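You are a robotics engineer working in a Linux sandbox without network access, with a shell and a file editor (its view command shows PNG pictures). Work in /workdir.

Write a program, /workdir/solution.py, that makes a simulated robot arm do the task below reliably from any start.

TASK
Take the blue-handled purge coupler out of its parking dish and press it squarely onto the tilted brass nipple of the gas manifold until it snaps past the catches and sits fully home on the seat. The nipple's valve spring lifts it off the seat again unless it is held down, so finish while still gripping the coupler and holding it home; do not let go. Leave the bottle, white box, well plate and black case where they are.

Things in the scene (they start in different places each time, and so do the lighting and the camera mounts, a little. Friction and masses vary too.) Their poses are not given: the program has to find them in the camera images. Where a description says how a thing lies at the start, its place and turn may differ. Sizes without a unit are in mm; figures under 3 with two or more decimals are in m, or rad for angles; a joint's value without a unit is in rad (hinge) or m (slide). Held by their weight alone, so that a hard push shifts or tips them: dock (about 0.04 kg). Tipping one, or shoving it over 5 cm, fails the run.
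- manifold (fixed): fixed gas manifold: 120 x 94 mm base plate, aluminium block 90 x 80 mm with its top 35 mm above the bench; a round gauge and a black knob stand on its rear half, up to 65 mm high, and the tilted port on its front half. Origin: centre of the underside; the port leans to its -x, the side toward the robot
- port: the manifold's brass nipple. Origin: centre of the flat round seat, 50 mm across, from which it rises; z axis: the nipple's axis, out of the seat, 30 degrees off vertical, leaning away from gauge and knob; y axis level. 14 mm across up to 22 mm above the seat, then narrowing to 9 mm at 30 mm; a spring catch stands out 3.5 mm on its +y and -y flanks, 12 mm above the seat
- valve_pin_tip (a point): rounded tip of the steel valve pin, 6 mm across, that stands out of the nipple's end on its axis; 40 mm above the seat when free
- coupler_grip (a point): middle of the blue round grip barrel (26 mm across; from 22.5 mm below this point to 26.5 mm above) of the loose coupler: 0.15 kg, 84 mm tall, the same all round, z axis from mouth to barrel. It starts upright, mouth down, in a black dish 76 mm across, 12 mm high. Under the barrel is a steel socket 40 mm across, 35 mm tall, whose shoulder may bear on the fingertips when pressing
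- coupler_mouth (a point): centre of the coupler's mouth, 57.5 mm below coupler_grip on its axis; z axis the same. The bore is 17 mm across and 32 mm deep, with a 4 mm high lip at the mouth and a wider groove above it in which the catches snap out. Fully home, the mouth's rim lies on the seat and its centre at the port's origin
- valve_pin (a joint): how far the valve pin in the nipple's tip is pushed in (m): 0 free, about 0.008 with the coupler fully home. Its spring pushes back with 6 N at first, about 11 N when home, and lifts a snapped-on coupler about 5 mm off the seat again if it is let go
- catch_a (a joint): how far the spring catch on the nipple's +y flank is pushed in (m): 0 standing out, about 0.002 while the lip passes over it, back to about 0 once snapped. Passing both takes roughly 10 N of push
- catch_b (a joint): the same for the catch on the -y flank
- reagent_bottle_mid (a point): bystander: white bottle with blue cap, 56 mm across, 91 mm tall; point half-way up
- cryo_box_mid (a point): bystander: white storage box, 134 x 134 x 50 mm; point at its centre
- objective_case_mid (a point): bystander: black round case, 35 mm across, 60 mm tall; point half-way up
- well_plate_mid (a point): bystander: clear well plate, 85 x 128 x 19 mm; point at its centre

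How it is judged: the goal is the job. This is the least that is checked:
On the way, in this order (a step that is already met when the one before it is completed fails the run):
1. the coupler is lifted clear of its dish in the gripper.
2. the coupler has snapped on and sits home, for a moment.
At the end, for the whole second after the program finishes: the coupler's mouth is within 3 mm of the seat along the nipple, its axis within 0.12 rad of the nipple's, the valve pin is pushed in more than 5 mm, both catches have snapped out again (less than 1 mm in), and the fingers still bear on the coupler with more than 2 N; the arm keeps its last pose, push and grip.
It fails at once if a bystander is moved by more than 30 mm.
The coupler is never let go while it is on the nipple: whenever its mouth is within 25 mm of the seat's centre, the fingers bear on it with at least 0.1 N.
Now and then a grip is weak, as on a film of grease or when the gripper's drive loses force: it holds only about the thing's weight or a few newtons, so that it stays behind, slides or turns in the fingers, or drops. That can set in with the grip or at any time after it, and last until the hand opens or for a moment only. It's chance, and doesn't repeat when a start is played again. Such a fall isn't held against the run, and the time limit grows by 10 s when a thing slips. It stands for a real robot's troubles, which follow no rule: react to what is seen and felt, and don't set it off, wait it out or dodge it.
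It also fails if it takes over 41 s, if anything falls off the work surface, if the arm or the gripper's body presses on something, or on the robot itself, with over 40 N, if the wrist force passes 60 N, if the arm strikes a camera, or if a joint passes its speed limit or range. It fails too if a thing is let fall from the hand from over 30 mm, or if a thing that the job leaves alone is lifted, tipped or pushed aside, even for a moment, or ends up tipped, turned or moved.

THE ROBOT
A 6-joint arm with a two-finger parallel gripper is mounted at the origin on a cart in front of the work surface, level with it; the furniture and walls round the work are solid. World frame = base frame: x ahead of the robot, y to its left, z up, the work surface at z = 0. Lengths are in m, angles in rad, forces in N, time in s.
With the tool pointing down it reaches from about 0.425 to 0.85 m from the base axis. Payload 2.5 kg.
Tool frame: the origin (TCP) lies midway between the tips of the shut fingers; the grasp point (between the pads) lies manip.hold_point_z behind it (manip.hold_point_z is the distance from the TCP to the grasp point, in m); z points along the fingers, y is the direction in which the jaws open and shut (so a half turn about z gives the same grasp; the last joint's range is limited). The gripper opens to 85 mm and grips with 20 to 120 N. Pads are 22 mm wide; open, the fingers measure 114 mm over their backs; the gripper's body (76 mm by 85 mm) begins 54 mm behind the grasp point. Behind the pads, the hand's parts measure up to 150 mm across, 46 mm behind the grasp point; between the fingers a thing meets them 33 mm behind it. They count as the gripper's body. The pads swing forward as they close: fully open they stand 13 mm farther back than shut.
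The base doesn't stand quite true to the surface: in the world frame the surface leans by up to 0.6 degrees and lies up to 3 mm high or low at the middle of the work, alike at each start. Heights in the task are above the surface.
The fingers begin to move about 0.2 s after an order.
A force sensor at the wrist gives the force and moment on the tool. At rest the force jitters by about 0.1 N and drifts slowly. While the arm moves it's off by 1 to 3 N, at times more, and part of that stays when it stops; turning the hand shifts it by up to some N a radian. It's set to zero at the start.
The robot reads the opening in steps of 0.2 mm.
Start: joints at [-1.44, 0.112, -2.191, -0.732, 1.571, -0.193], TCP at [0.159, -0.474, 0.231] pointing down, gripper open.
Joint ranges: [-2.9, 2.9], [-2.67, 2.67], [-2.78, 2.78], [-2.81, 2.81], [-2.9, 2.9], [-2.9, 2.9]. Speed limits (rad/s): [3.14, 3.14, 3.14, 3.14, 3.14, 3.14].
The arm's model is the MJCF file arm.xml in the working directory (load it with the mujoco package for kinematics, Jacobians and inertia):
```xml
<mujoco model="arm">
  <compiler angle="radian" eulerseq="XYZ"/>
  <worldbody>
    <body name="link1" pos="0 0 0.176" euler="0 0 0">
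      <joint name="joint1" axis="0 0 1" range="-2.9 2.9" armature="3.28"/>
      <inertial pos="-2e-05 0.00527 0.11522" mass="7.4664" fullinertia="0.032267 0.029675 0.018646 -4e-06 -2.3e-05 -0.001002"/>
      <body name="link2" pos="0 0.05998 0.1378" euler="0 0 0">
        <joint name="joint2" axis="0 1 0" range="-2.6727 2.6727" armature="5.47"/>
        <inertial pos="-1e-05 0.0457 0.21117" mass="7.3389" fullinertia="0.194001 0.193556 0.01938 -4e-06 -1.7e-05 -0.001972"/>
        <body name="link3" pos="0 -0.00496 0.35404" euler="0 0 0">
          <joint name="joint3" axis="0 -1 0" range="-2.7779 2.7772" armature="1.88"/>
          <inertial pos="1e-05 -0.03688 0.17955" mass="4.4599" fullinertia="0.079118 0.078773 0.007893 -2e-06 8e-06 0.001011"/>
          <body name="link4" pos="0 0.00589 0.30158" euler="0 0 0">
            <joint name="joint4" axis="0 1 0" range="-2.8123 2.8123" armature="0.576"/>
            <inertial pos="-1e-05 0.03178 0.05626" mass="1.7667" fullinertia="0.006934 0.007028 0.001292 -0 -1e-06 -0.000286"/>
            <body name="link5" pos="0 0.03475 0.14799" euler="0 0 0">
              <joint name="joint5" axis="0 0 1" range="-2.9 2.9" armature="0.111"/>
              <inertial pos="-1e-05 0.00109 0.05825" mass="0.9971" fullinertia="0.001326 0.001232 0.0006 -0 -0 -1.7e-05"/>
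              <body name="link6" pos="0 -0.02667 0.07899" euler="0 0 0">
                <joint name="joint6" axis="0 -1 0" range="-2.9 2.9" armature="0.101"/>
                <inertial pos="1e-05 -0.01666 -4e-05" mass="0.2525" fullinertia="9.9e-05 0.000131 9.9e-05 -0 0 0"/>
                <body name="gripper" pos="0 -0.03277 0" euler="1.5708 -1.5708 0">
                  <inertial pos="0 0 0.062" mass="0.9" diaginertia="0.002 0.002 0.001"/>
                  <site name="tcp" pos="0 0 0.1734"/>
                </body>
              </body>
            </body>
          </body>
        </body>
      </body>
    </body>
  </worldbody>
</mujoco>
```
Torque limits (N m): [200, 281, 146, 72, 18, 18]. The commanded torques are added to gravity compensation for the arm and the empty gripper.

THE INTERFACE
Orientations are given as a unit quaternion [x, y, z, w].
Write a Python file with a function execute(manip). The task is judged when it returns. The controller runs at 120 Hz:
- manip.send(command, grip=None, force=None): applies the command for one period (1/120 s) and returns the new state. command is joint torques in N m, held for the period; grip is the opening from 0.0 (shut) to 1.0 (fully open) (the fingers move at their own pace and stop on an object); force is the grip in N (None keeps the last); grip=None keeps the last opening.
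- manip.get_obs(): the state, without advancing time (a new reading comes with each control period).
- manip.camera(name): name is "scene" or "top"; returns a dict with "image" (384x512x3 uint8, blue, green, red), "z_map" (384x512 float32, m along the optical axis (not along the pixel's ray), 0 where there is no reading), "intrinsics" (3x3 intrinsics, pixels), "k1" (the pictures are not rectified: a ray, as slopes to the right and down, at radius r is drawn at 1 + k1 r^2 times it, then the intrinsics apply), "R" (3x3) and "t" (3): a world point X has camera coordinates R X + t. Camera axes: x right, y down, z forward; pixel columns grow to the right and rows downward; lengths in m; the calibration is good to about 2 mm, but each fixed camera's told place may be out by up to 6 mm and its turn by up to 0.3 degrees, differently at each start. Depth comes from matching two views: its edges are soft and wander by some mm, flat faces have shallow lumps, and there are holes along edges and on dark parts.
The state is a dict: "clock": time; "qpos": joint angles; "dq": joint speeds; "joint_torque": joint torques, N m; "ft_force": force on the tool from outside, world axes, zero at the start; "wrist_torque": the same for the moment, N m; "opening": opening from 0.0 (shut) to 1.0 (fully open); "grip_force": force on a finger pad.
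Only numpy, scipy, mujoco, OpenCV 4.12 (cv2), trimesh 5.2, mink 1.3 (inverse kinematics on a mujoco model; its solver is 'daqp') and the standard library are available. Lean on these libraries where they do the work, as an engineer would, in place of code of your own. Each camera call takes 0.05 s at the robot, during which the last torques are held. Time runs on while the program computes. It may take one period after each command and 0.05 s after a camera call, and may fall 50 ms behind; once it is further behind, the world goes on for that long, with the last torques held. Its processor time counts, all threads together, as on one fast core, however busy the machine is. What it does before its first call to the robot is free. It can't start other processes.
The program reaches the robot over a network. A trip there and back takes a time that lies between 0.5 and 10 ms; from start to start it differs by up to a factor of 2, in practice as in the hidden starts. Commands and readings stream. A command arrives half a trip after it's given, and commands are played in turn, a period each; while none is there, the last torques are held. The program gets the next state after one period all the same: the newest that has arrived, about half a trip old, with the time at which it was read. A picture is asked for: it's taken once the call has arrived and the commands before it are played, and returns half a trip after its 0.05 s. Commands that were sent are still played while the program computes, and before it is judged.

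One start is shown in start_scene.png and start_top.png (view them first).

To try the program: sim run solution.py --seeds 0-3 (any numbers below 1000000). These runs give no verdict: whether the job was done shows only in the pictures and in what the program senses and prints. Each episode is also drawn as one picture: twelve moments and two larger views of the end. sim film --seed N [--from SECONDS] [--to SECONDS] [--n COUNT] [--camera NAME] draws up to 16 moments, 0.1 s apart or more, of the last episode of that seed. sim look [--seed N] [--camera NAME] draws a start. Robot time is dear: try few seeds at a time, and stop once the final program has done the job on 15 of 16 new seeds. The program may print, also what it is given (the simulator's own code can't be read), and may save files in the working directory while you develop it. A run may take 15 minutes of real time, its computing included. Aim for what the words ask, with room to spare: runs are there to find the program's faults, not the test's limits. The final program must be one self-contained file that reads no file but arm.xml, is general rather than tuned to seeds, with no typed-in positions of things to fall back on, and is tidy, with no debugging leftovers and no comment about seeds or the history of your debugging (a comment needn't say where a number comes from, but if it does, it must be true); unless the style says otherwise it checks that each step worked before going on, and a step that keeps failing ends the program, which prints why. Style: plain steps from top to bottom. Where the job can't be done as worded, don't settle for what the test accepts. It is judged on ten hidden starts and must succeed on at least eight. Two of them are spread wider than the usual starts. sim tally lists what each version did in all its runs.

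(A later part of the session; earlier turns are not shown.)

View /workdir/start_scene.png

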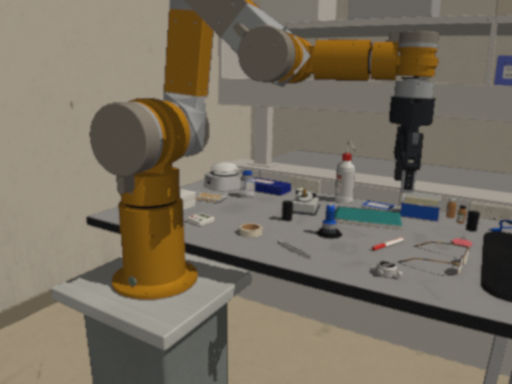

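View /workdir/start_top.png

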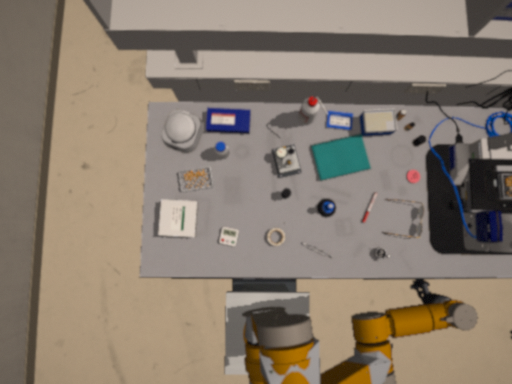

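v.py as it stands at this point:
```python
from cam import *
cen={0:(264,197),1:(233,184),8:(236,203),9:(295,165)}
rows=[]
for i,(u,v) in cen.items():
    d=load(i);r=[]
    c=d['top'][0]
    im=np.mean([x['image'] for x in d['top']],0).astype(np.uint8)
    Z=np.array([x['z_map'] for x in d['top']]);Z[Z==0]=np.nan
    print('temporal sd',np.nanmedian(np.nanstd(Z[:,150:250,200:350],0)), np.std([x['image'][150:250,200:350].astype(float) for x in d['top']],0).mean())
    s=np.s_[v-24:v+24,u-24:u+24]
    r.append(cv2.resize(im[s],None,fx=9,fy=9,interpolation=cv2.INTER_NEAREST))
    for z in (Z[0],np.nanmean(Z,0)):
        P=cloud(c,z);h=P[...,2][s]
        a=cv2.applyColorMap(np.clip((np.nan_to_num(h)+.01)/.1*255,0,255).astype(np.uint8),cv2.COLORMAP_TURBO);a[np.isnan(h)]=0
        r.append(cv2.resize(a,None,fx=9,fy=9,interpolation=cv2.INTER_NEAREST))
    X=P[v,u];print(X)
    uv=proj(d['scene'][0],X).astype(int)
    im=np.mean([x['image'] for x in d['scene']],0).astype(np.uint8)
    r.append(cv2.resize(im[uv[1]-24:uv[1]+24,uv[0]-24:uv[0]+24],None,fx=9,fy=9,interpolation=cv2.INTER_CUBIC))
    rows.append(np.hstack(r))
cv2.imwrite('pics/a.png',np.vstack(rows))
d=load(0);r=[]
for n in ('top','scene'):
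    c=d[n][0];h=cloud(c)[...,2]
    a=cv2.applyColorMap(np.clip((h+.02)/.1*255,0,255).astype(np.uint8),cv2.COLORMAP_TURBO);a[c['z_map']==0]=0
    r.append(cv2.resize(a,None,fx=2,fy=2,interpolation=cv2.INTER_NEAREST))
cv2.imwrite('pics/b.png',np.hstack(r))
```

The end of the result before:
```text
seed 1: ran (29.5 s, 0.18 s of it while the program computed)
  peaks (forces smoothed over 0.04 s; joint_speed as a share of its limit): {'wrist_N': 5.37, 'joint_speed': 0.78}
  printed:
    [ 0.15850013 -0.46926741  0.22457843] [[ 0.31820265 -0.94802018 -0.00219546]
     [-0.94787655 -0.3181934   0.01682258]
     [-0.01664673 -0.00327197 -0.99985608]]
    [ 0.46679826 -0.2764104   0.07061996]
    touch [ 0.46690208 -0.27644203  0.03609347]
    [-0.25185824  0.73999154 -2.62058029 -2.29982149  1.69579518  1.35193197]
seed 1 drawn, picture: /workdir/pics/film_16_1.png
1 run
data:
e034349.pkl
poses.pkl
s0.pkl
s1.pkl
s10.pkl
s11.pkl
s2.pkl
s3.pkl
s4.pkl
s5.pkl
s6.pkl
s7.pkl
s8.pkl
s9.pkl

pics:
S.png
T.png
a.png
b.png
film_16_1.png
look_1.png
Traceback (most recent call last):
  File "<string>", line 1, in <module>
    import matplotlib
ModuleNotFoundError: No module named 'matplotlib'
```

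```bash
cd /workdir; cat > pl.py <<'E'
import numpy as np,cv2
COL=[(0,0,220),(0,150,0),(220,0,0),(0,150,200),(180,0,180),(150,150,0)]
def plot(t,rows,fn,tags=None,W=1800,H=200):
    out=[]
    for name,Y in rows:
        Y=np.array(Y,float).reshape(len(t),-1);im=np.full((H,W,3),255,np.uint8);lo,hi=Y.min(),Y.max()+1e-9
        X=70+(t-t[0])/(t[-1]-t[0])*(W-80);f=lambda y:H-8-(y-lo)/(hi-lo)*(H-16)
        st=10**np.floor(np.log10((hi-lo)/2));st*=2 if (hi-lo)/st>10 else 1
        for y in np.arange(np.ceil(lo/st)*st,hi,st): cv2.line(im,(70,int(f(y))),(W,int(f(y))),(225,)*3);cv2.putText(im,'%.4g'%round(y,8),(0,int(f(y))+4),0,.4,(0,0,0))
        for s in range(int(t[0])+1,int(t[-1])+1): x=int(np.interp(s,t,X));cv2.line(im,(x,0),(x,H),(225,)*3);cv2.putText(im,str(s),(x,H-2),0,.4,(0,0,0))
        if tags:
            for i in range(1,len(t)):
                if tags[i]!=tags[i-1]: cv2.putText(im,tags[i],(int(X[i]),26),0,.4,(90,90,90))
        for k in range(Y.shape[1]): cv2.polylines(im,[np.c_[X,f(Y[:,k])].astype(np.int32)],False,COL[k%6])
        cv2.putText(im,name,(80,12),0,.5,(0,0,0));out.append(im)
    cv2.imwrite(fn,np.vstack(out))
E
cat > v.py <<'E'
from pl import *;import pickle
L,pics=pickle.load(open('data/e034349.pkl','rb'));g=lambda k:np.array([l[k] for l in L]);t=g('clock')
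plot(t,[('e mm',g('e')[:,:3]*1e3),('erot',g('e')[:,3:]*1e3),('tau123',g('tau')[:,:3]),('tau456',g('tau')[:,3:]),('dq',g('dq')),('F',g('ft_force')),('M',g('wrist_torque')),('open',np.c_[g('opening'),g('cmd')]*85),('gf',g('grip_force'))],'pics/a.png',list(g('tag')))
cv2.imwrite('pics/b.png',np.vstack([np.hstack([pics[k][n][0]['image'] for k in ('hover','c1','lift','tilt')]) for n in ('top','scene')]))
E
python3 v.py
```

View /workdir/pics/a.png

View /workdir/pics/b.png

View /workdir/pics/film_16_1.png

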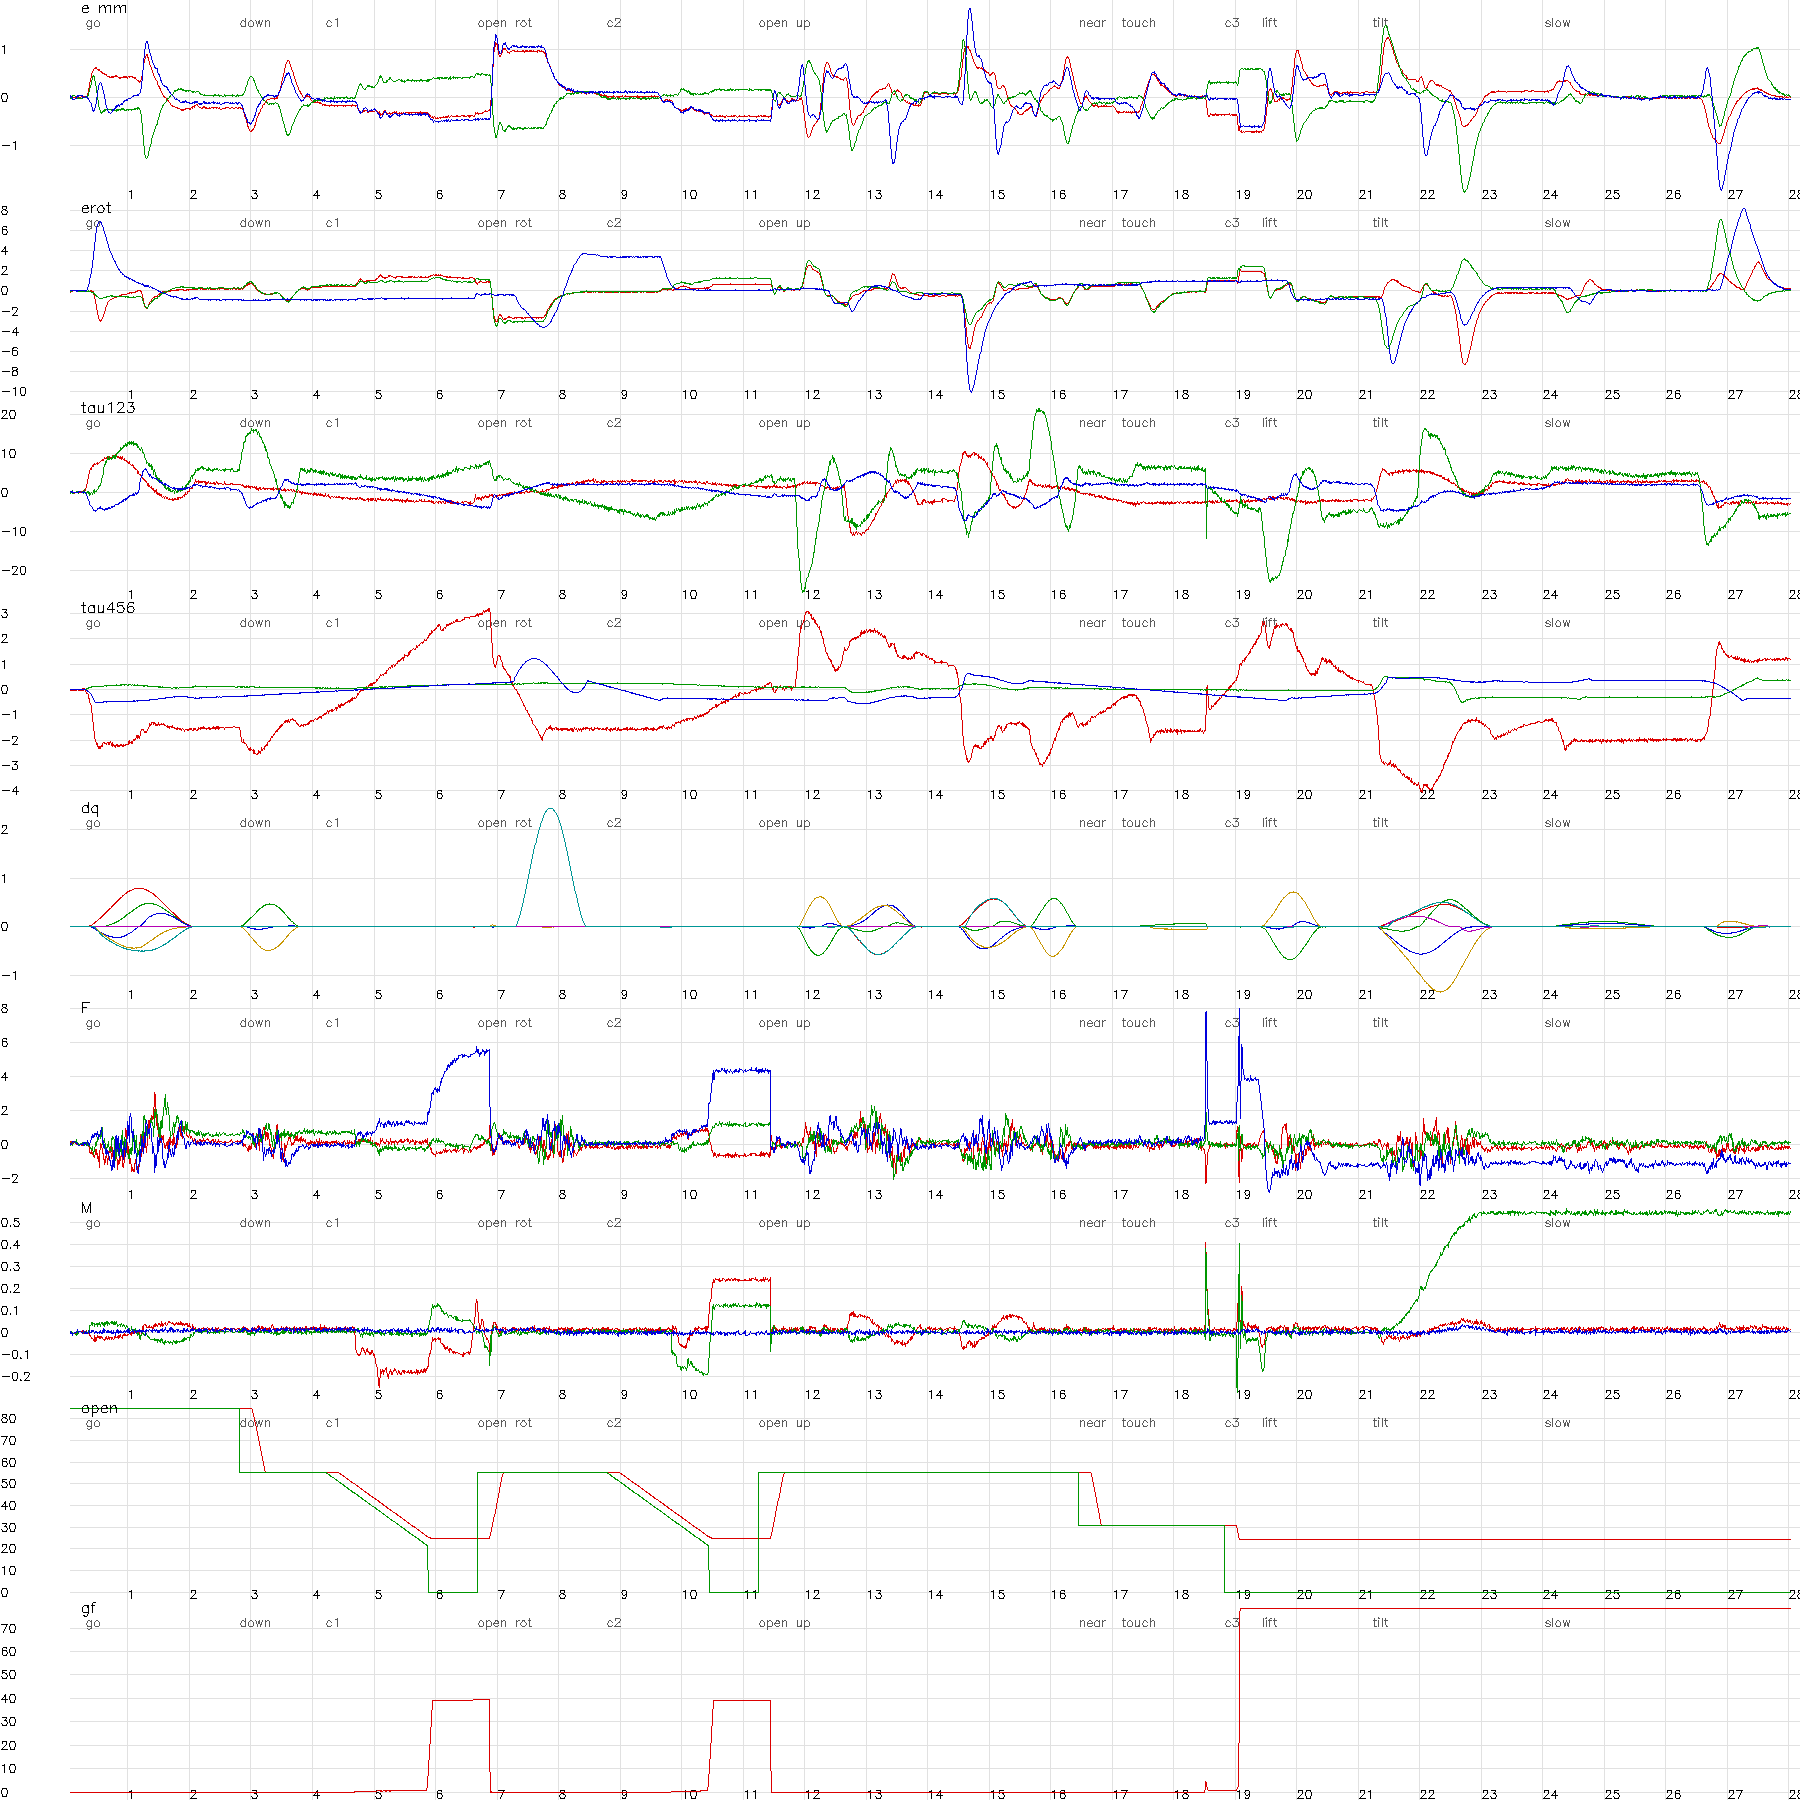

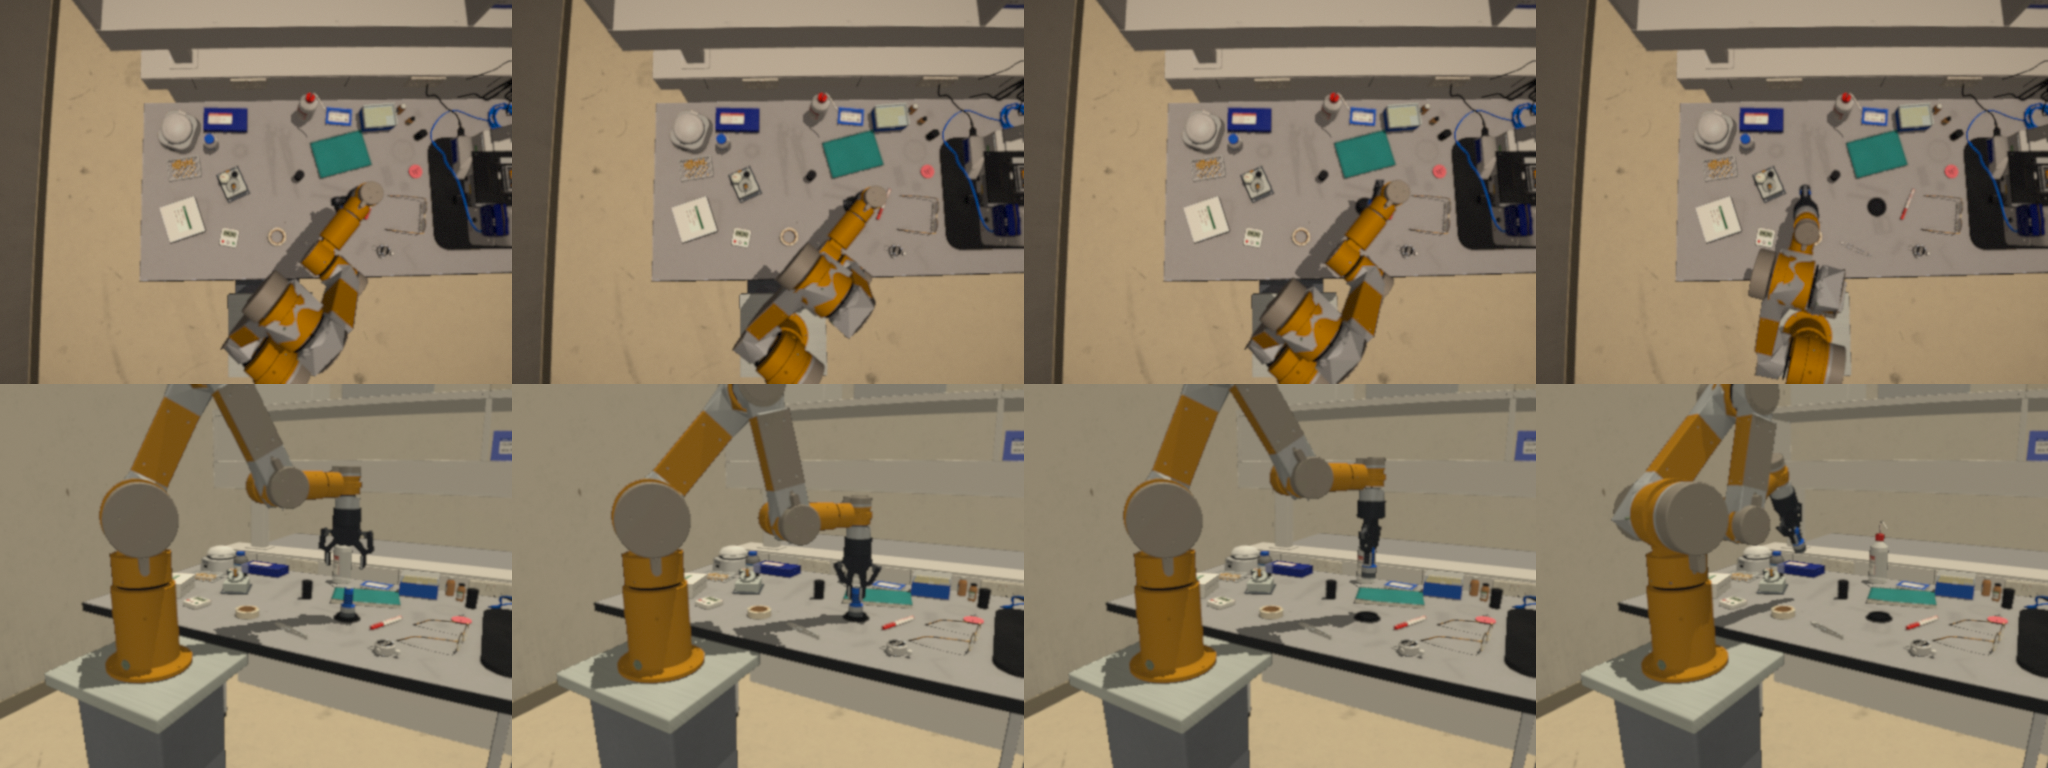

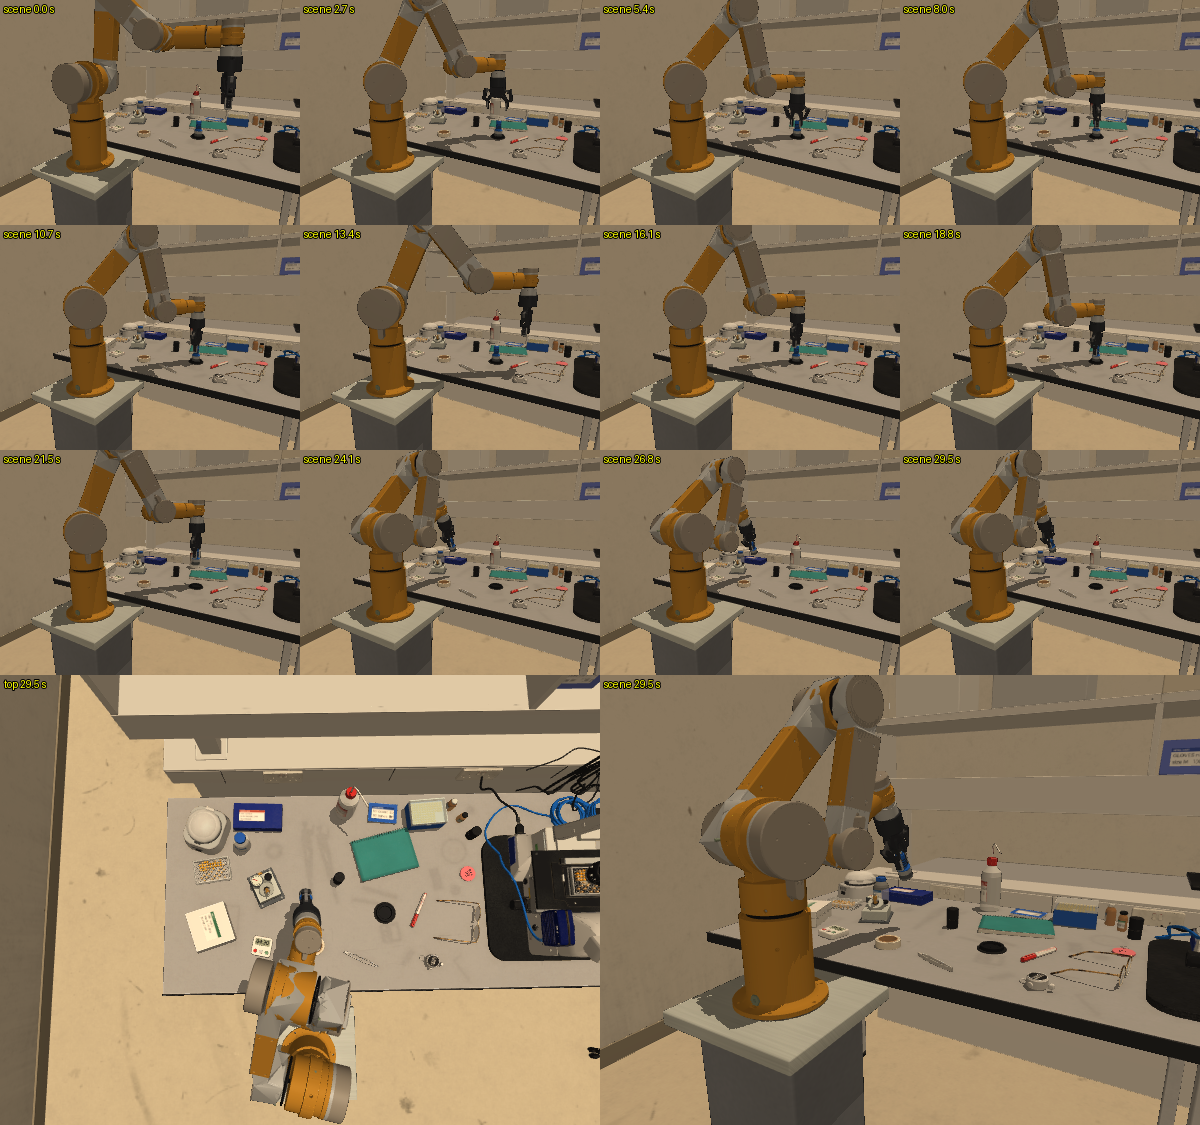

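```bash
cd /workdir; cat > reach.py <<'E'
import numpy as np,mujoco,pickle
from scipy.spatial.transform import Rotation as Rot
m=mujoco.MjModel.from_xml_path('arm.xml');d=mujoco.MjData(m);J=np.zeros((6,6))
def ik(p,R,q=None):
    d.qpos[:]=[-.25,.74,-2.4,-2.0,1.6,1.35] if q is None else q
    for _ in range(100):
        mujoco.mj_forward(m,d);mujoco.mj_jacSite(m,d,J[:3],J[3:],0)
        e=np.r_[p-d.site_xpos[0],Rot.from_matrix(R@d.site_xmat[0].reshape(3,3).T).as_rotvec()]
        s=np.linalg.solve(J.T@J+1e-5*np.eye(6),J.T@e);d.qpos+=s/max(1,abs(s).max()/.2)
    return d.qpos.copy(),np.linalg.norm(e)
def down(yaw): return Rot.from_euler('z',yaw).as_matrix()@np.diag([1.,-1,-1])
def info(q):
    j4=d.xpos[4];w=d.xpos[6];a=d.xpos[2];b=d.xpos[3];R1=d.xmat[1].reshape(3,3)
    f=lambda x:(x@R1)[[0,2]];u=f(b)-f(a);u/=np.linalg.norm(u);v=f(w)-f(a)
    return 'q %s j4 %s  sh-j4 %.3f wrist-upper %.3f'%(q.round(2),f(j4).round(3),np.linalg.norm(f(j4)-f(a)),abs(u[0]*v[1]-u[1]*v[0]))
if __name__=='__main__':
  P=[p for p,_ in pickle.load(open('data/poses.pkl','rb'))]
  for p in [P[11],P[6],P[8],P[2],P[9],[.48,0,0],[.45,0,0],[.45,.05,.5],[.72,.2,-.6]]:
    R=Rot.from_euler('z',p[2]).as_matrix();s=np.r_[p[:2],0]+R@[-.012,0,.054];Rp=R@Rot.from_euler('y',-30,degrees=True).as_matrix();print(np.round(p,3))
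    for h in (.035,.095):
        q,e=ik(s+h*Rp[:,2],Rp@down(np.pi/2));print('  ',info(q),round(e,4))
  for r in (.425,):
    for z in (.02,.1,.2,.3):
        q,e=ik(np.array([r,0,z]),down(np.pi/2));print(r,z,info(q))
E
python3 reach.py
```

```text
[ 0.486  0.051 -0.429]
   q [ 0.04  1.26 -2.53 -2.69  1.34 -1.15] j4 [0.156 0.182]  sh-j4 0.204 wrist-upper 0.163 0.0
   q [ 0.09  1.09 -2.7  -2.69  1.32 -1.12] j4 [0.132 0.236]  sh-j4 0.153 wrist-upper 0.158 0.0
[ 0.51   0.127 -0.111]
   q [ 0.13  1.22 -2.45 -2.6   1.45 -1.36] j4 [0.182 0.175]  sh-j4 0.229 wrist-upper 0.184 0.0
   q [ 0.15  1.06 -2.62 -2.62  1.44 -1.35] j4 [0.155 0.227]  sh-j4 0.177 wrist-upper 0.178 0.0
[0.514 0.126 0.253]
   q [-0.02  1.24 -2.47 -2.64  1.7   4.48] j4 [0.173 0.176]  sh-j4 0.221 wrist-upper 0.174 0.0
   q [-0.04  1.1  -2.66 -2.69  1.72  4.46] j4 [0.141 0.228]  sh-j4 0.165 wrist-upper 0.159 0.0
[ 0.531  0.122 -0.371]
   q [ 0.19  1.11 -2.37 -2.36  1.3  -1.07] j4 [0.217 0.186]  sh-j4 0.252 wrist-upper 0.238 0.0
   q [ 0.23  0.91 -2.51 -2.3   1.28 -1.03] j4 [0.195 0.241]  sh-j4 0.208 wrist-upper 0.250 0.0
[ 0.664 -0.074  0.239]
   q [-0.38  1.05 -2.05 -1.97  1.87  4.16] j4 [0.319 0.19 ]  sh-j4 0.342 wrist-upper 0.312 0.0
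   q [-0.42  0.86 -2.21 -1.93  1.88  4.12] j4 [0.29  0.244]  sh-j4 0.299 wrist-upper 0.330 0.0
[0.48 0.   0.  ]
   q [-0.29  1.4  -2.6  -2.93  1.71  4.46] j4 [0.121 0.176]  sh-j4 0.184 wrist-upper 0.107 0.0
   q [-0.32  1.36 -2.8  -3.09  1.73  4.43] j4 [0.09  0.229]  sh-j4 0.123 wrist-upper 0.061 0.0
[0.45 0.   0.  ]
   q [-0.32  1.55 -2.66 -3.14  1.73  4.43] j4 [0.09  0.177]  sh-j4 0.164 wrist-upper 0.058 0.0
   q [-0.36  1.64 -2.87 -3.44  1.75  4.4 ] j4 [0.057 0.23 ]  sh-j4 0.102 wrist-upper 0.021 0.0
[0.45 0.05 0.5 ]
   q [-0.36  1.42 -2.73 -2.93  1.96  3.92] j4 [0.096 0.206]  sh-j4 0.144 wrist-upper 0.099 0.0
   q [-0.44  1.41 -2.95 -3.11  1.99  3.84] j4 [0.067 0.265]  sh-j4 0.083 wrist-upper 0.045 0.0
[ 0.72  0.2  -0.6 ]
   q [ 0.3   1.08 -1.62 -1.47  1.17 -0.75] j4 [0.442 0.209]  sh-j4 0.455 wrist-upper 0.358 0.0
   q [ 0.33  0.92 -1.72 -1.4   1.16 -0.71] j4 [0.426 0.264]  sh-j4 0.429 wrist-upper 0.393 0.0
0.425 0.02 q [-0.23  0.87 -2.55 -1.85  1.57  4.49] j4 [0.187 0.253]  sh-j4 0.197 wrist-upper 0.335
0.425 0.1 q [-0.23  0.45 -2.58 -1.46  1.57  4.49] j4 [0.187 0.333]  sh-j4 0.188 wrist-upper 0.376
0.425 0.2 q [-0.23 -0.01 -2.47 -0.89  1.57  4.49] j4 [0.187 0.433]  sh-j4 0.222 wrist-upper 0.415
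0.425 0.3 q [-0.23 -0.25 -2.24 -0.42  1.57  4.49] j4 [0.187 0.533]  sh-j4 0.288 wrist-upper 0.449
```

```bash
cd /workdir; cat > solution.py <<'E'
"""Take the purge coupler from its dish, snap it onto the manifold's nipple and hold it home.

The top camera gives the places of coupler and manifold, but its calibration is out by more
than the bore's clearance. The fingers therefore feel for the coupler, and the difference
between where it was felt and where it was seen corrects the place of the nipple as well.
"""
import cv2
import mink
import mujoco
import numpy as np
from scipy import ndimage
from scipy.interpolate import CubicSpline
from scipy.optimize import least_squares
from scipy.spatial.transform import Rotation

DT = 1 / 120
UP = np.array([0.0, 0.0, 1.0])

# Parts (m).
BARREL_RADIUS = 0.013
SOCKET_RADIUS = 0.020
SOCKET_HEIGHT = 0.035
COUPLER_HEIGHT = 0.084
DISH_FLOOR = 0.004
SEAT = np.array([-0.012, 0.0, 0.054])  # in the manifold's frame
PORT_TILT = np.radians(30)

# Hand (m).
FULL_OPENING = 0.085
PAD_HALF_WIDTH = 0.011
SENSOR_TO_TCP = 0.1734

# Forces (N).
GRIP_FORCE = 100
PRESS_FORCE = 28
BUMP_FORCE = 8


class StepFailed(Exception):
    """A step did not work and the job cannot go on."""


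class Mishap(Exception):
    """A step did not work, but a fresh grip on the coupler may cure it."""


def turn(axis, angle):
    return Rotation.from_euler(axis, angle).as_matrix()


def hand_down(yaw, lean=0.0):
    """Tool orientation pointing down, with the wrist leaning toward the direction yaw."""
    return turn("z", yaw) @ turn("y", lean) @ np.diag([1.0, -1.0, -1.0])


# ---------------------------------------------------------------- seeing

def ring(radius, z, x=0.0, y=0.0):
    angles = np.linspace(0, 2 * np.pi, 16, endpoint=False)
    return np.c_[x + radius * np.cos(angles), y + radius * np.sin(angles), np.full(16, z)]


def cylinder(radius, bottom, top, x=0.0, y=0.0):
    return np.vstack([ring(radius, bottom, x, y), ring(radius, top, x, y)])


def box(half_x, half_y, bottom, top):
    return np.array([[x, y, z] for x in (-half_x, half_x) for y in (-half_y, half_y)
                     for z in (bottom, top)])


def on_port(points):
    return points @ turn("y", -PORT_TILT).T + SEAT


# A model is a list of convex, evenly coloured parts, each drawn over those before it.
MANIFOLD = [
    box(0.060, 0.047, 0.0, 0.006),                        # base plate
    cylinder(0.005, 0.020, 0.026, 0.049),                 # inlet
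    box(0.045, 0.040, 0.006, 0.035),                      # block
    box(0.045, 0.040, 0.035, 0.035),                      # its top
    cylinder(0.021, 0.052, 0.064, 0.025, 0.018),          # gauge
    ring(0.018, 0.064, 0.025, 0.018),                     # its dial
    cylinder(0.012, 0.038, 0.053, 0.025, -0.021),         # knob
    on_port(cylinder(0.025, -0.012, 0.0)),                # boss
    on_port(ring(0.025, 0.0)),                            # seat
    on_port(np.vstack([cylinder(0.007, 0.0, 0.022), ring(0.0045, 0.030)])),  # nipple
]
COUPLER = [
    cylinder(SOCKET_RADIUS, 0.0, SOCKET_HEIGHT),
    cylinder(SOCKET_RADIUS, SOCKET_HEIGHT - 0.004, SOCKET_HEIGHT),  # blue shoulder
    cylinder(BARREL_RADIUS, SOCKET_HEIGHT, COUPLER_HEIGHT),
    ring(BARREL_RADIUS, COUPLER_HEIGHT),
    ring(0.008, COUPLER_HEIGHT),                                    # bright cap
]
DISH = np.vstack([ring(0.038, 0.0), ring(0.028, 0.012)])
PARKED_COUPLER = [DISH] + [part + DISH_FLOOR * UP for part in COUPLER]


class View:
    """Several averaged top pictures, the bench plane in them, and maps of the bench."""

    CELL = 0.004
    CORNER = np.array([0.2, -0.6])
    SHAPE = (175, 300)

    def __init__(self, arm, count=4):
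        shots = [arm.picture("top") for _ in range(count)]
        self.camera = shots[0]
        self.image = np.mean([shot["image"] for shot in shots], axis=0, dtype=np.float32)
        depths = np.array([shot["z_map"] for shot in shots])
        readings = (depths > 0).sum(axis=0)
        rows, cols = np.nonzero(readings)
        points = self.unproject(cols, rows, depths.sum(axis=0)[rows, cols] / readings[rows, cols])

        cells = np.round((points[:, :2] - self.CORNER) / self.CELL).astype(int)
        inside = np.all((cells >= 0) & (cells < self.SHAPE), axis=1)
        points, cells, rows, cols = points[inside], cells[inside], rows[inside], cols[inside]

        design = np.c_[points[:, :2], np.ones(len(points))]
        self.plane = np.zeros(3)
        for band in (0.02, 0.008, 0.005, 0.004, 0.003):
            flat = np.abs(design @ self.plane - points[:, 2]) < band
            self.plane = np.linalg.lstsq(design[flat], points[flat, 2], rcond=None)[0]

        heights = points[:, 2] - design @ self.plane
        source = np.full(self.SHAPE, -1)
        order = np.argsort(heights)
        source[tuple(cells[order].T)] = order
        nearest = ndimage.distance_transform_edt(source < 0, return_distances=False,
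                                                 return_indices=True)
        source = source[tuple(nearest)]
        self.height = heights[source].astype(np.float32)
        blue, green, red = self.image[rows[source], cols[source]].T
        self.blue = (blue > 1.5 * red + 8) & (blue > 1.2 * green)

    def unproject(self, cols, rows, depth):
        camera = self.camera
        pixels = np.c_[cols, rows].astype(np.float32)[:, None]
        rays = cv2.undistortPoints(pixels, camera["intrinsics"],
                                   np.array([camera["k1"], 0, 0, 0]))[:, 0]
        return (np.c_[rays, np.ones(len(rays))] * depth[:, None] - camera["t"]) @ camera["R"]

    def project(self, points):
        camera = self.camera
        local = points @ camera["R"].T + camera["t"]
        rays = local[:, :2] / local[:, 2:]
        rays = rays * (1 + camera["k1"] * np.sum(rays ** 2, axis=1, keepdims=True))
        return rays @ camera["intrinsics"][:2, :2].T + camera["intrinsics"][:2, 2]

    def frame(self, x, y, yaw=0.0):
        """Origin and orientation of a thing standing on the bench."""
        slope = Rotation.from_rotvec([self.plane[1], -self.plane[0], 0]).as_matrix()
        return np.array([x, y, self.plane @ [x, y, 1]]), slope @ turn("z", yaw)

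    def search(self, model, yaws, radius, allowed=True):
        """Best match of a model's heights on the bench: r.m.s. misfit and (x, y, yaw)."""
        half = round(radius / self.CELL)
        best = (np.inf, None)
        for yaw in yaws:
            template = np.zeros((2 * half + 1, 2 * half + 1), np.float32)
            for part in sorted(model, key=lambda part: part[:, 2].max()):
                outline = (part @ turn("z", yaw).T)[:, 1::-1] / self.CELL + half
                cv2.fillConvexPoly(template, cv2.convexHull(np.round(outline).astype(np.int32)),
                                   float(part[:, 2].max()))
            template = cv2.GaussianBlur(template, (0, 0), 1.0)
            cost = cv2.matchTemplate(np.pad(self.height, half), template, cv2.TM_SQDIFF)
            cost = np.where(allowed, cost / template.size, np.inf)
            cell = np.unravel_index(np.argmin(cost), cost.shape)
            if cost[cell] < best[0]:
                best = (cost[cell], np.r_[self.CORNER + np.array(cell) * self.CELL, yaw])
        return np.sqrt(best[0]), best[1]

    def refine(self, model, guess, margin=2, skip=0):
        """Shift (x, y[, yaw]) until the drawn model, in its best colours, matches the picture.

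        The pixels compared are those round the parts from index skip on."""
        def outlines(pose):
            origin, axes = self.frame(*pose)
            return [cv2.convexHull(self.project(part @ axes.T + origin).astype(np.float32))[:, 0]
                    for part in model]

        for blur in (1.5, 1.0):
            drawn = outlines(guess)
            low = np.vstack(drawn).min(axis=0).astype(int) - 5
            high = np.vstack(drawn).max(axis=0).astype(int) + 7
            rows, cols = np.mgrid[low[1]:high[1], low[0]:high[0]]
            pixels = np.stack([cols, rows], axis=-1).astype(np.float32)
            used = ndimage.binary_dilation(
                sum(coverage(pixels, outline) for outline in drawn[skip:]) > 0.5, iterations=margin)
            colours = cv2.GaussianBlur(self.image[rows, cols], (0, 0), np.sqrt(blur ** 2 - 0.99))[used]

            def misfit(pose):
                layers, free = [], np.ones(rows.shape, np.float32)
                for outline in outlines(pose)[::-1]:
                    layers.append(free * coverage(pixels, outline))
                    free = free - layers[-1]
                shares = cv2.GaussianBlur(np.dstack(layers + [free]), (0, 0), blur)[used].astype(float)
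                palette = np.linalg.solve(shares.T @ shares + 1e-3 * np.eye(len(model) + 1),
                                          shares.T @ colours)
                return (shares @ palette - colours).ravel()

            scale, start = np.array([0.001, 0.001, 0.02])[:len(guess)], np.array(guess)
            fit = least_squares(lambda step: misfit(start + (step - 10) * scale),
                                np.full(len(guess), 10.0), diff_step=0.02, loss="cauchy",
                                f_scale=6, max_nfev=10, xtol=0.002)
            guess = start + (fit.x - 10) * scale
        return guess


def coverage(pixels, outline):
    """Share of each pixel that lies inside a convex outline."""
    edges = np.roll(outline, -1, axis=0) - outline
    normals = np.c_[edges[:, 1], -edges[:, 0]] / np.linalg.norm(edges, axis=1, keepdims=True)
    outside = np.tensordot(normals, pixels, (1, 2)) - np.sum(outline * normals, axis=1)[:, None, None]
    return np.clip(0.5 - outside.max(axis=0), 0, 1)


def find_port(view):
    """Centre of the seat and the port's axes, as seen."""
    misfit, guess = view.search(MANIFOLD, np.radians(np.arange(-84, 85, 7)), 0.064)
    if misfit > 0.016:
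        raise StepFailed("the manifold is not in the picture")
    origin, axes = view.frame(*view.refine(MANIFOLD, guess))
    return origin + axes @ SEAT, axes @ turn("y", -PORT_TILT)


def find_parked_coupler(view):
    """Centre of the mouth of the coupler in its dish, as seen."""
    near_blue = ndimage.uniform_filter(view.blue.astype(float), 9) > 0.2
    misfit, guess = view.search(PARKED_COUPLER, [0.0], 0.040, near_blue)
    if misfit > 0.016:
        raise StepFailed("the coupler is not in the picture")
    return view.frame(*view.refine(PARKED_COUPLER, guess[:2], 1, skip=1))[0] + DISH_FLOOR * UP


# ---------------------------------------------------------------- moving

class Arm:
    """Computed-torque joint servo. Poses are those of the grasp point between the pads."""

    BANDWIDTH = 22.0
    FRICTION = np.array([2.2, 4.0, 1.6, 1.2, 0.24, 0.28])
    LIMIT_MARGIN = 0.08

    def __init__(self, manip):
        self.manip = manip
        self.pad_length = manip.hold_point_z
        self.model = mujoco.MjModel.from_xml_path("arm.xml")
        self.model.opt.gravity[:] = 0
        self.model.site_pos[0, 2] -= self.pad_length
        self.data = mujoco.MjData(self.model)
        self.ik = mink.Configuration(self.model)
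        self.ik_task = mink.FrameTask("tcp", "site", position_cost=1.0, orientation_cost=0.3,
                                      lm_damping=0.1)
        self.ik_limits = [mink.ConfigurationLimit(self.model,
                                                  min_distance_from_limits=self.LIMIT_MARGIN)]
        self.jacobian, self.inertia = np.zeros((6, 6)), np.zeros((6, 6))
        self.integral, self.torque = np.zeros(6), np.zeros(6)
        self.wrench, self.zero = np.zeros(6), np.zeros(6)
        self.gap = FULL_OPENING
        self.read(manip.get_obs())
        self.target = self.state["qpos"].copy()

    def read(self, state):
        self.state = state
        self.data.qpos[:], self.data.qvel[:] = state["qpos"], state["dq"]
        mujoco.mj_forward(self.model, self.data)
        mujoco.mj_jacSite(self.model, self.data, self.jacobian[:3], self.jacobian[3:], 0)
        mujoco.mj_fullM(self.model, self.data, self.inertia)
        self.point = self.data.site_xpos[0].copy()
        self.axes = self.data.site_xmat[0].reshape(3, 3).copy()
        self.opening = state["opening"] * FULL_OPENING
        self.wrench += 0.35 * (np.r_[state["ft_force"], state["wrist_torque"]] - self.wrench)
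        self.force, self.moment = np.split(self.wrench - self.zero, 2)

    def step(self, speed=np.zeros(6), acceleration=np.zeros(6), push=None):
        """One control period. With a push (N, world axes) the servo is a plain spring."""
        rate = self.BANDWIDTH
        spring = self.inertia @ (self.target - self.state["qpos"]) * rate ** 2
        if push is None:
            self.integral += 3 * spring * DT
        self.torque = (spring + self.integral + self.data.qfrc_bias
                       + self.inertia @ (acceleration + 1.6 * rate * (speed - self.state["dq"]))
                       + self.FRICTION * np.tanh(speed / 0.015))
        if push is not None:
            self.torque += self.jacobian[:3].T @ push
        self.read(self.manip.send(self.torque, self.gap / FULL_OPENING, GRIP_FORCE))

    def wait(self, seconds):
        for _ in range(round(seconds / DT)):
            self.step()

    def picture(self, name):
        shot = self.manip.camera(name)
        self.step()
        return shot

    def mean_wrench(self, seconds=0.15):
        samples = []
        for _ in range(round(seconds / DT)):
            self.step()
            samples.append(self.wrench.copy())
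        return np.mean(samples, axis=0)

    def tare(self):
        self.wait(0.1)
        self.zero = self.mean_wrench()
        self.step()

    def set_gap(self, gap):
        """Move the fingers and wait until they are there or have closed on something."""
        self.gap = gap
        self.wait(0.25)
        for _ in range(120):
            if abs(self.opening - gap) < 0.001 or (gap == 0 and self.state["grip_force"] > 15):
                break
            self.step()
        self.wait(0.08)

    def solve(self, point, axes, start):
        """Joint angles for a pose, clear of the joint limits, or None."""
        self.ik.update(start)
        self.ik_task.set_target(mink.SE3.from_rotation_and_translation(
            mink.SO3.from_matrix(axes), point))
        for _ in range(25):
            if np.linalg.norm(self.ik_task.compute_error(self.ik)) < 1e-4:
                return self.ik.q.copy()
            self.ik.integrate_inplace(
                mink.solve_ik(self.ik, [self.ik_task], 1.0, "daqp", limits=self.ik_limits), 1.0)
        return None

    def move(self, point, axes, straight=False, speed=0.45, stop=None):
        """Move smoothly to a pose. Returns True if stop() ended the move early."""
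        count = 4 if straight else 1
        path = [self.target]
        for via in np.linspace(self.point, point, count + 1)[1:]:
            path.append(self.solve(via, axes, path[-1]))
            if path[-1] is None:
                raise StepFailed(f"{np.round(via, 3)} is out of reach")
        travel = np.abs(np.diff(path, axis=0)).sum(axis=0)
        distance = np.linalg.norm(point - self.point)
        duration = max(0.3, 1.875 * distance / speed, np.sqrt(5.8 * distance / 1.5),
                       np.max(1.875 * travel / [1.2, 1.2, 1.2, 1.8, 1.8, 2.4]))
        spline = CubicSpline(np.linspace(0, 1, count + 1), path)
        phase = np.linspace(0, 1, round(duration / DT) + 1)
        angles = spline(phase ** 3 * (10 - 15 * phase + 6 * phase ** 2))
        speeds = np.gradient(angles, DT, axis=0)
        for self.target, rate, change in zip(angles, speeds, np.gradient(speeds, DT, axis=0)):
            self.step(rate, change)
            if stop and stop():
                self.brake(rate)
                return True
        return False

    def brake(self, speed):
        periods = 1 + round(np.abs(speed).max() / 6 / DT)
        for share in np.linspace(1, 0, periods + 1)[1:]:
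            self.target = self.target + share * speed * DT
            self.step(share * speed, -speed / (periods * DT) * (periods > 1))

    def glide(self, velocity, push=None):
        """One control period of moving the grasp point at a velocity, without turning."""
        speed = np.linalg.solve(self.jacobian, np.r_[velocity, 0, 0, 0])
        self.target = self.target + speed * DT
        self.step(speed, push=push)

    def feel(self, direction, speed, distance, touched):
        """Creep along a direction. Returns the grasp point's place at the touch, or None."""
        self.tare()
        for period in range(round((distance / speed + 0.15) / DT)):
            self.glide(direction * speed * min(1, period * DT / 0.3))
            if touched():
                self.target = self.state["qpos"].copy()
                return self.point.copy()
        return None


# ---------------------------------------------------------------- the steps

def shoulder_to_grasp(arm, lean):
    """Height of the grasp point over the coupler's shoulder when the fingertips rest on it."""
    return arm.pad_length * np.cos(lean) + PAD_HALF_WIDTH * np.sin(lean)


def over_port(seat, port, height, reach):
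    """Place of the grasp point that puts the mouth at a height along the nipple's axis."""
    return seat + (height + reach) * port[:, 2]


def choose_grasp(arm, seat, port):
    """Grasp in line with the coupler, or leaning if the arm cannot fold that far at the port.

    Returns the lean and the tool's axes in the coupler's frame."""
    for yaw, lean in np.radians([(90, 0), (0, 30), (0, 45)]):
        grasp = hand_down(yaw, lean)
        reach = SOCKET_HEIGHT + shoulder_to_grasp(arm, lean)
        hover = over_port(seat, port, 0.055, reach)
        angles = np.r_[np.arctan2(seat[1], seat[0]), 0.8, -2.3, -2.0, np.pi / 2, -yaw]
        if all(arm.solve(point, port @ grasp, angles) is not None
               for point in (hover + 0.03 * UP, hover, over_port(seat, port, 0.0, reach))):
            return lean, grasp
    raise StepFailed("the port is out of reach")


def feel_for_barrel(arm, mouth, heading):
    """Straddle the standing coupler and touch its barrel from two sides. Returns its place."""
    centre = mouth + 0.078 * UP
    arm.gap = 0.062
    arm.move(centre + 0.05 * UP, hand_down(heading))
    arm.tare()
    if arm.move(centre, hand_down(heading), straight=True, speed=0.15,
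                stop=lambda: arm.force[2] > 5):
        raise Mishap("a finger came down on something beside the coupler")
    for yaw in (heading, heading + np.pi / 2):
        axes = hand_down(yaw)
        arm.move(centre, axes)
        jaw, across = axes[:, 1], axes[:, 0]
        touch = arm.feel(jaw, 0.025, 0.036, lambda: arm.moment @ across > 0.035)
        if touch is None:
            raise Mishap("the fingers did not meet the coupler's barrel")
        centre = centre + jaw * (jaw @ (touch - centre) - arm.opening / 2 + BARREL_RADIUS)
        print("probe", np.round(centre - mouth, 4), arm.state["clock"])
        arm.move(centre, axes)
    return centre


def grip_coupler(arm, centre, axes, reach):
    """Set the fingertips on the coupler's shoulder and close. Returns the mouth's place."""
    arm.move(centre, axes)
    arm.gap = 0.031
    arm.move(centre + (reach + 0.012 - 0.078) * UP, axes, straight=True)
    arm.wait(0.15)
    touch = arm.feel(-UP, 0.015, 0.028, lambda: arm.force[2] > 2.5)
    if touch is None:
        raise Mishap("the fingertips did not meet the coupler's shoulder")
    arm.set_gap(0.0)
    if abs(arm.opening - 2 * BARREL_RADIUS) > 0.004:
        raise Mishap(f"the fingers closed to {arm.opening * 1000:.0f} mm, not on the barrel")
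    return np.r_[centre[:2], touch[2] - reach]


def check_held(arm):
    if arm.opening < 1.6 * BARREL_RADIUS:
        raise Mishap("the coupler slipped out of the fingers")


def carry(arm, point, axes, **how):
    """Move with the coupler in the hand, stopping if it is lost or bumps into something."""
    bumped = arm.move(point, axes, **how, stop=lambda: arm.opening < 1.6 * BARREL_RADIUS
                      or np.linalg.norm(arm.force) > BUMP_FORCE)
    check_held(arm)
    if bumped:
        raise Mishap("the coupler bumped into something")


def press(arm, seat, port, reach):
    """Push along the nipple, giving way sideways, until the coupler stops. Returns its height."""
    axis = port[:, 2]
    push, heights = 0.0, []
    for period in range(round(8 / DT)):
        height = axis @ (arm.point - seat) - reach
        heights.append(height)
        resistance = arm.force @ axis
        sideways = arm.force - resistance * axis
        sideways *= max(0, 1 - 0.5 / (np.linalg.norm(sideways) + 1e-9))
        limit = PRESS_FORCE if height < 0.024 else 14
        push += (np.clip(resistance, 0, limit) - push) * DT / 0.1
        top_speed = min(0.1 * period * DT, 0.02 if height > 0.005 else 0.01)
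        advance = np.clip((limit - resistance) / 700, -top_speed, top_speed)
        arm.glide(sideways / 400 - advance * axis, push=-push * axis)
        check_held(arm)
        if period > 48 and resistance > 0.85 * limit and np.ptp(heights[-48:]) < 0.0003:
            return height
    raise Mishap("the coupler did not come to a stop on the nipple")


def execute(manip):
    arm = Arm(manip)
    view = View(arm)
    seat, port = find_port(view)
    seen = find_parked_coupler(view)
    lean, grasp = choose_grasp(arm, seat, port)
    reach = SOCKET_HEIGHT + shoulder_to_grasp(arm, lean)
    heading = np.arctan2(seen[1], seen[0])
    print("seen", seen.round(4), seat.round(4), lean, arm.state["clock"])
    centre = feel_for_barrel(arm, seen, heading)
    axes = turn("z", heading) @ grasp
    felt = grip_coupler(arm, centre, axes, reach)
    seat = seat + felt - seen
    print("shift", (felt - seen).round(4), arm.state["clock"])
    arm.move(felt + (reach + 0.12) * UP, axes, straight=True)
    hover = over_port(seat, port, 0.055, reach)
    carry(arm, hover + 0.03 * UP, port @ grasp)
    carry(arm, hover, port @ grasp, straight=True)
    arm.tare()
    print("hover", arm.state["clock"])
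    height = press(arm, seat, port, reach)
    print("end", (port.T @ (arm.point - seat) - reach * UP).round(4), (port.T @ arm.force).round(1), arm.state["clock"])
E
cat > off.py <<'E'
import pickle,time,numpy as np,solution as S,cv2
cv2.setNumThreads(1)
poses=pickle.load(open('data/poses.pkl','rb'))
class F:
    def __init__(s,i): s.d=pickle.load(open(f'data/s{i}.pkl','rb'));s.k=0;s.hold_point_z=.0187
    def picture(s,n): s.k+=1;return s.d[n][s.k%4]
    def get_obs(s): return s.d['obs']
for i in range(12):
    f=F(i);t=time.time();v=S.View(f);t1=time.time();seat,port=S.find_port(v);t2=time.time();c=S.find_parked_coupler(v);t3=time.time()
    m,g=v.search(S.MANIFOLD,np.radians(np.arange(-84,85,7)),.064);r=v.refine(S.MANIFOLD,g);r2=v.refine(S.MANIFOLD,g+[.003,-.003,.08])
    m2,g2=v.search(S.PARKED_COUPLER,[0.],.04,S.ndimage.uniform_filter(v.blue.astype(float),9)>.2)
    A=S.Arm(f);t4=time.time();lean=S.choose_grasp(A,seat,port)[0];t5=time.time()
    print(i,round(m,4),(g-r).round(3),(r-poses[i][0]).round(4),(r2-r).round(4),round(m2,4),(c[:2]-g2[:2]).round(4),round(lean,2),np.diff([t,t1,t2,t3,t4,t5]).round(2))
E
OMP_NUM_THREADS=1 python3 off.py
```

```text
Traceback (most recent call last):
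  File "/workdir/off.py", line 9, in <module>
    f=F(i);t=time.time();v=S.View(f);t1=time.time();seat,port=S.find_port(v);t2=time.time();c=S.find_parked_coupler(v);t3=time.time()
                                                                                              ~~~~~~~~~~~~~~~~~~~~~^^^
  File "/workdir/solution.py", line 231, in find_parked_coupler
    misfit, guess = view.search(PARKED_COUPLER, [0.0], 0.040, near_blue)
                    ~~~~~~~~~~~^^^^^^^^^^^^^^^^^^^^^^^^^^^^^^^^^^^^^^^^^
  File "/workdir/solution.py", line 168, in search
    cost = np.where(allowed, cost / template.size, np.inf)
ValueError: operands could not be broadcast together with shapes (300,175) (175,300) ()
```

```bash
cd /workdir; sed -i 's/self.image\[rows\[source\], cols\[source\]\].T/cv2.split(self.image[rows[source], cols[source]])/' solution.py; OMP_NUM_THREADS=1 python3 off.py
```

```text
0 0.0066 [ 0.004 -0.    -0.044] [-0.0003  0.0005  0.0044] [-0.      0.      0.0002] 0.0066 [-0.0032 -0.0009] 0.0 [0.05 0.08 0.02 0.15 0.  ]
1 0.0065 [ 0.002 -0.002 -0.033] [-0.0009  0.0004  0.0046] [0.     0.     0.0001] 0.0086 [ 0.0014 -0.0002] 0.0 [0.05 0.07 0.02 0.12 0.  ]
2 0.0059 [ 0.006  0.002 -0.009] [-0.0013  0.0002  0.0132] [ 0.     -0.     -0.0001] 0.0071 [-0.0017  0.0038] 0.0 [0.04 0.07 0.02 0.13 0.  ]
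3 0.0064 [0.006 0.001 0.05 ] [-0.0005  0.0004  0.0098] [ 0.     -0.     -0.0001] 0.008 [-0.0044  0.0036] 0.0 [0.04 0.06 0.02 0.1  0.  ]
4 0.006 [ 0.005 -0.     0.021] [0.     0.0001 0.0021] [ 0. -0. -0.] 0.0077 [-0.0043  0.0019] 0.0 [0.05 0.07 0.02 0.12 0.  ]
5 0.0072 [ 0.004 -0.001  0.076] [-0.0002  0.0006  0.0025] [-0.     -0.      0.0001] 0.0079 [-0.0057  0.0039] 0.0 [0.04 0.08 0.02 0.12 0.  ]
6 0.006 [ 0.002  0.001 -0.012] [-0.0001  0.0002  0.0008] [ 0. -0.  0.] 0.0067 [-0.0022  0.0018] 0.0 [0.04 0.06 0.02 0.1  0.  ]
7 0.0061 [0.001 0.002 0.001] [-0.0004 -0.0001  0.0055] [-0.     -0.     -0.0001] 0.0072 [-0.0011  0.0022] 0.0 [0.04 0.06 0.02 0.11 0.  ]
8 0.0055 [ 0.002  0.002 -0.013] [0.0001 0.0005 0.0045] [-0.     -0.     -0.0006] 0.0085 [-0.0024 -0.0004] 0.0 [0.04 0.06 0.02 0.1  0.  ]
9 0.006 [0.005 0.001 0.003] [-0.0009  0.0005  0.002 ] [ 0.0001 -0.     -0.0032] 0.0069 [-0.002   0.0026] 0.0 [0.05 0.09 0.02 0.13 0.  ]
10 0.0061 [ 0.004 -0.001 -0.045] [-0.0002  0.0009  0.0116] [0.     0.     0.0002] 0.0071 [-0.0015  0.0025] 0.0 [0.04 0.08 0.02 0.16 0.  ]
11 0.0064 [ 0.005 -0.001 -0.003] [-0.0026 -0.0019  0.0657] [-0.0001 -0.0004  0.0075] 0.008 [-0.0018  0.0059] 0.52 [0.04 0.08 0.02 0.13 0.  ]
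```

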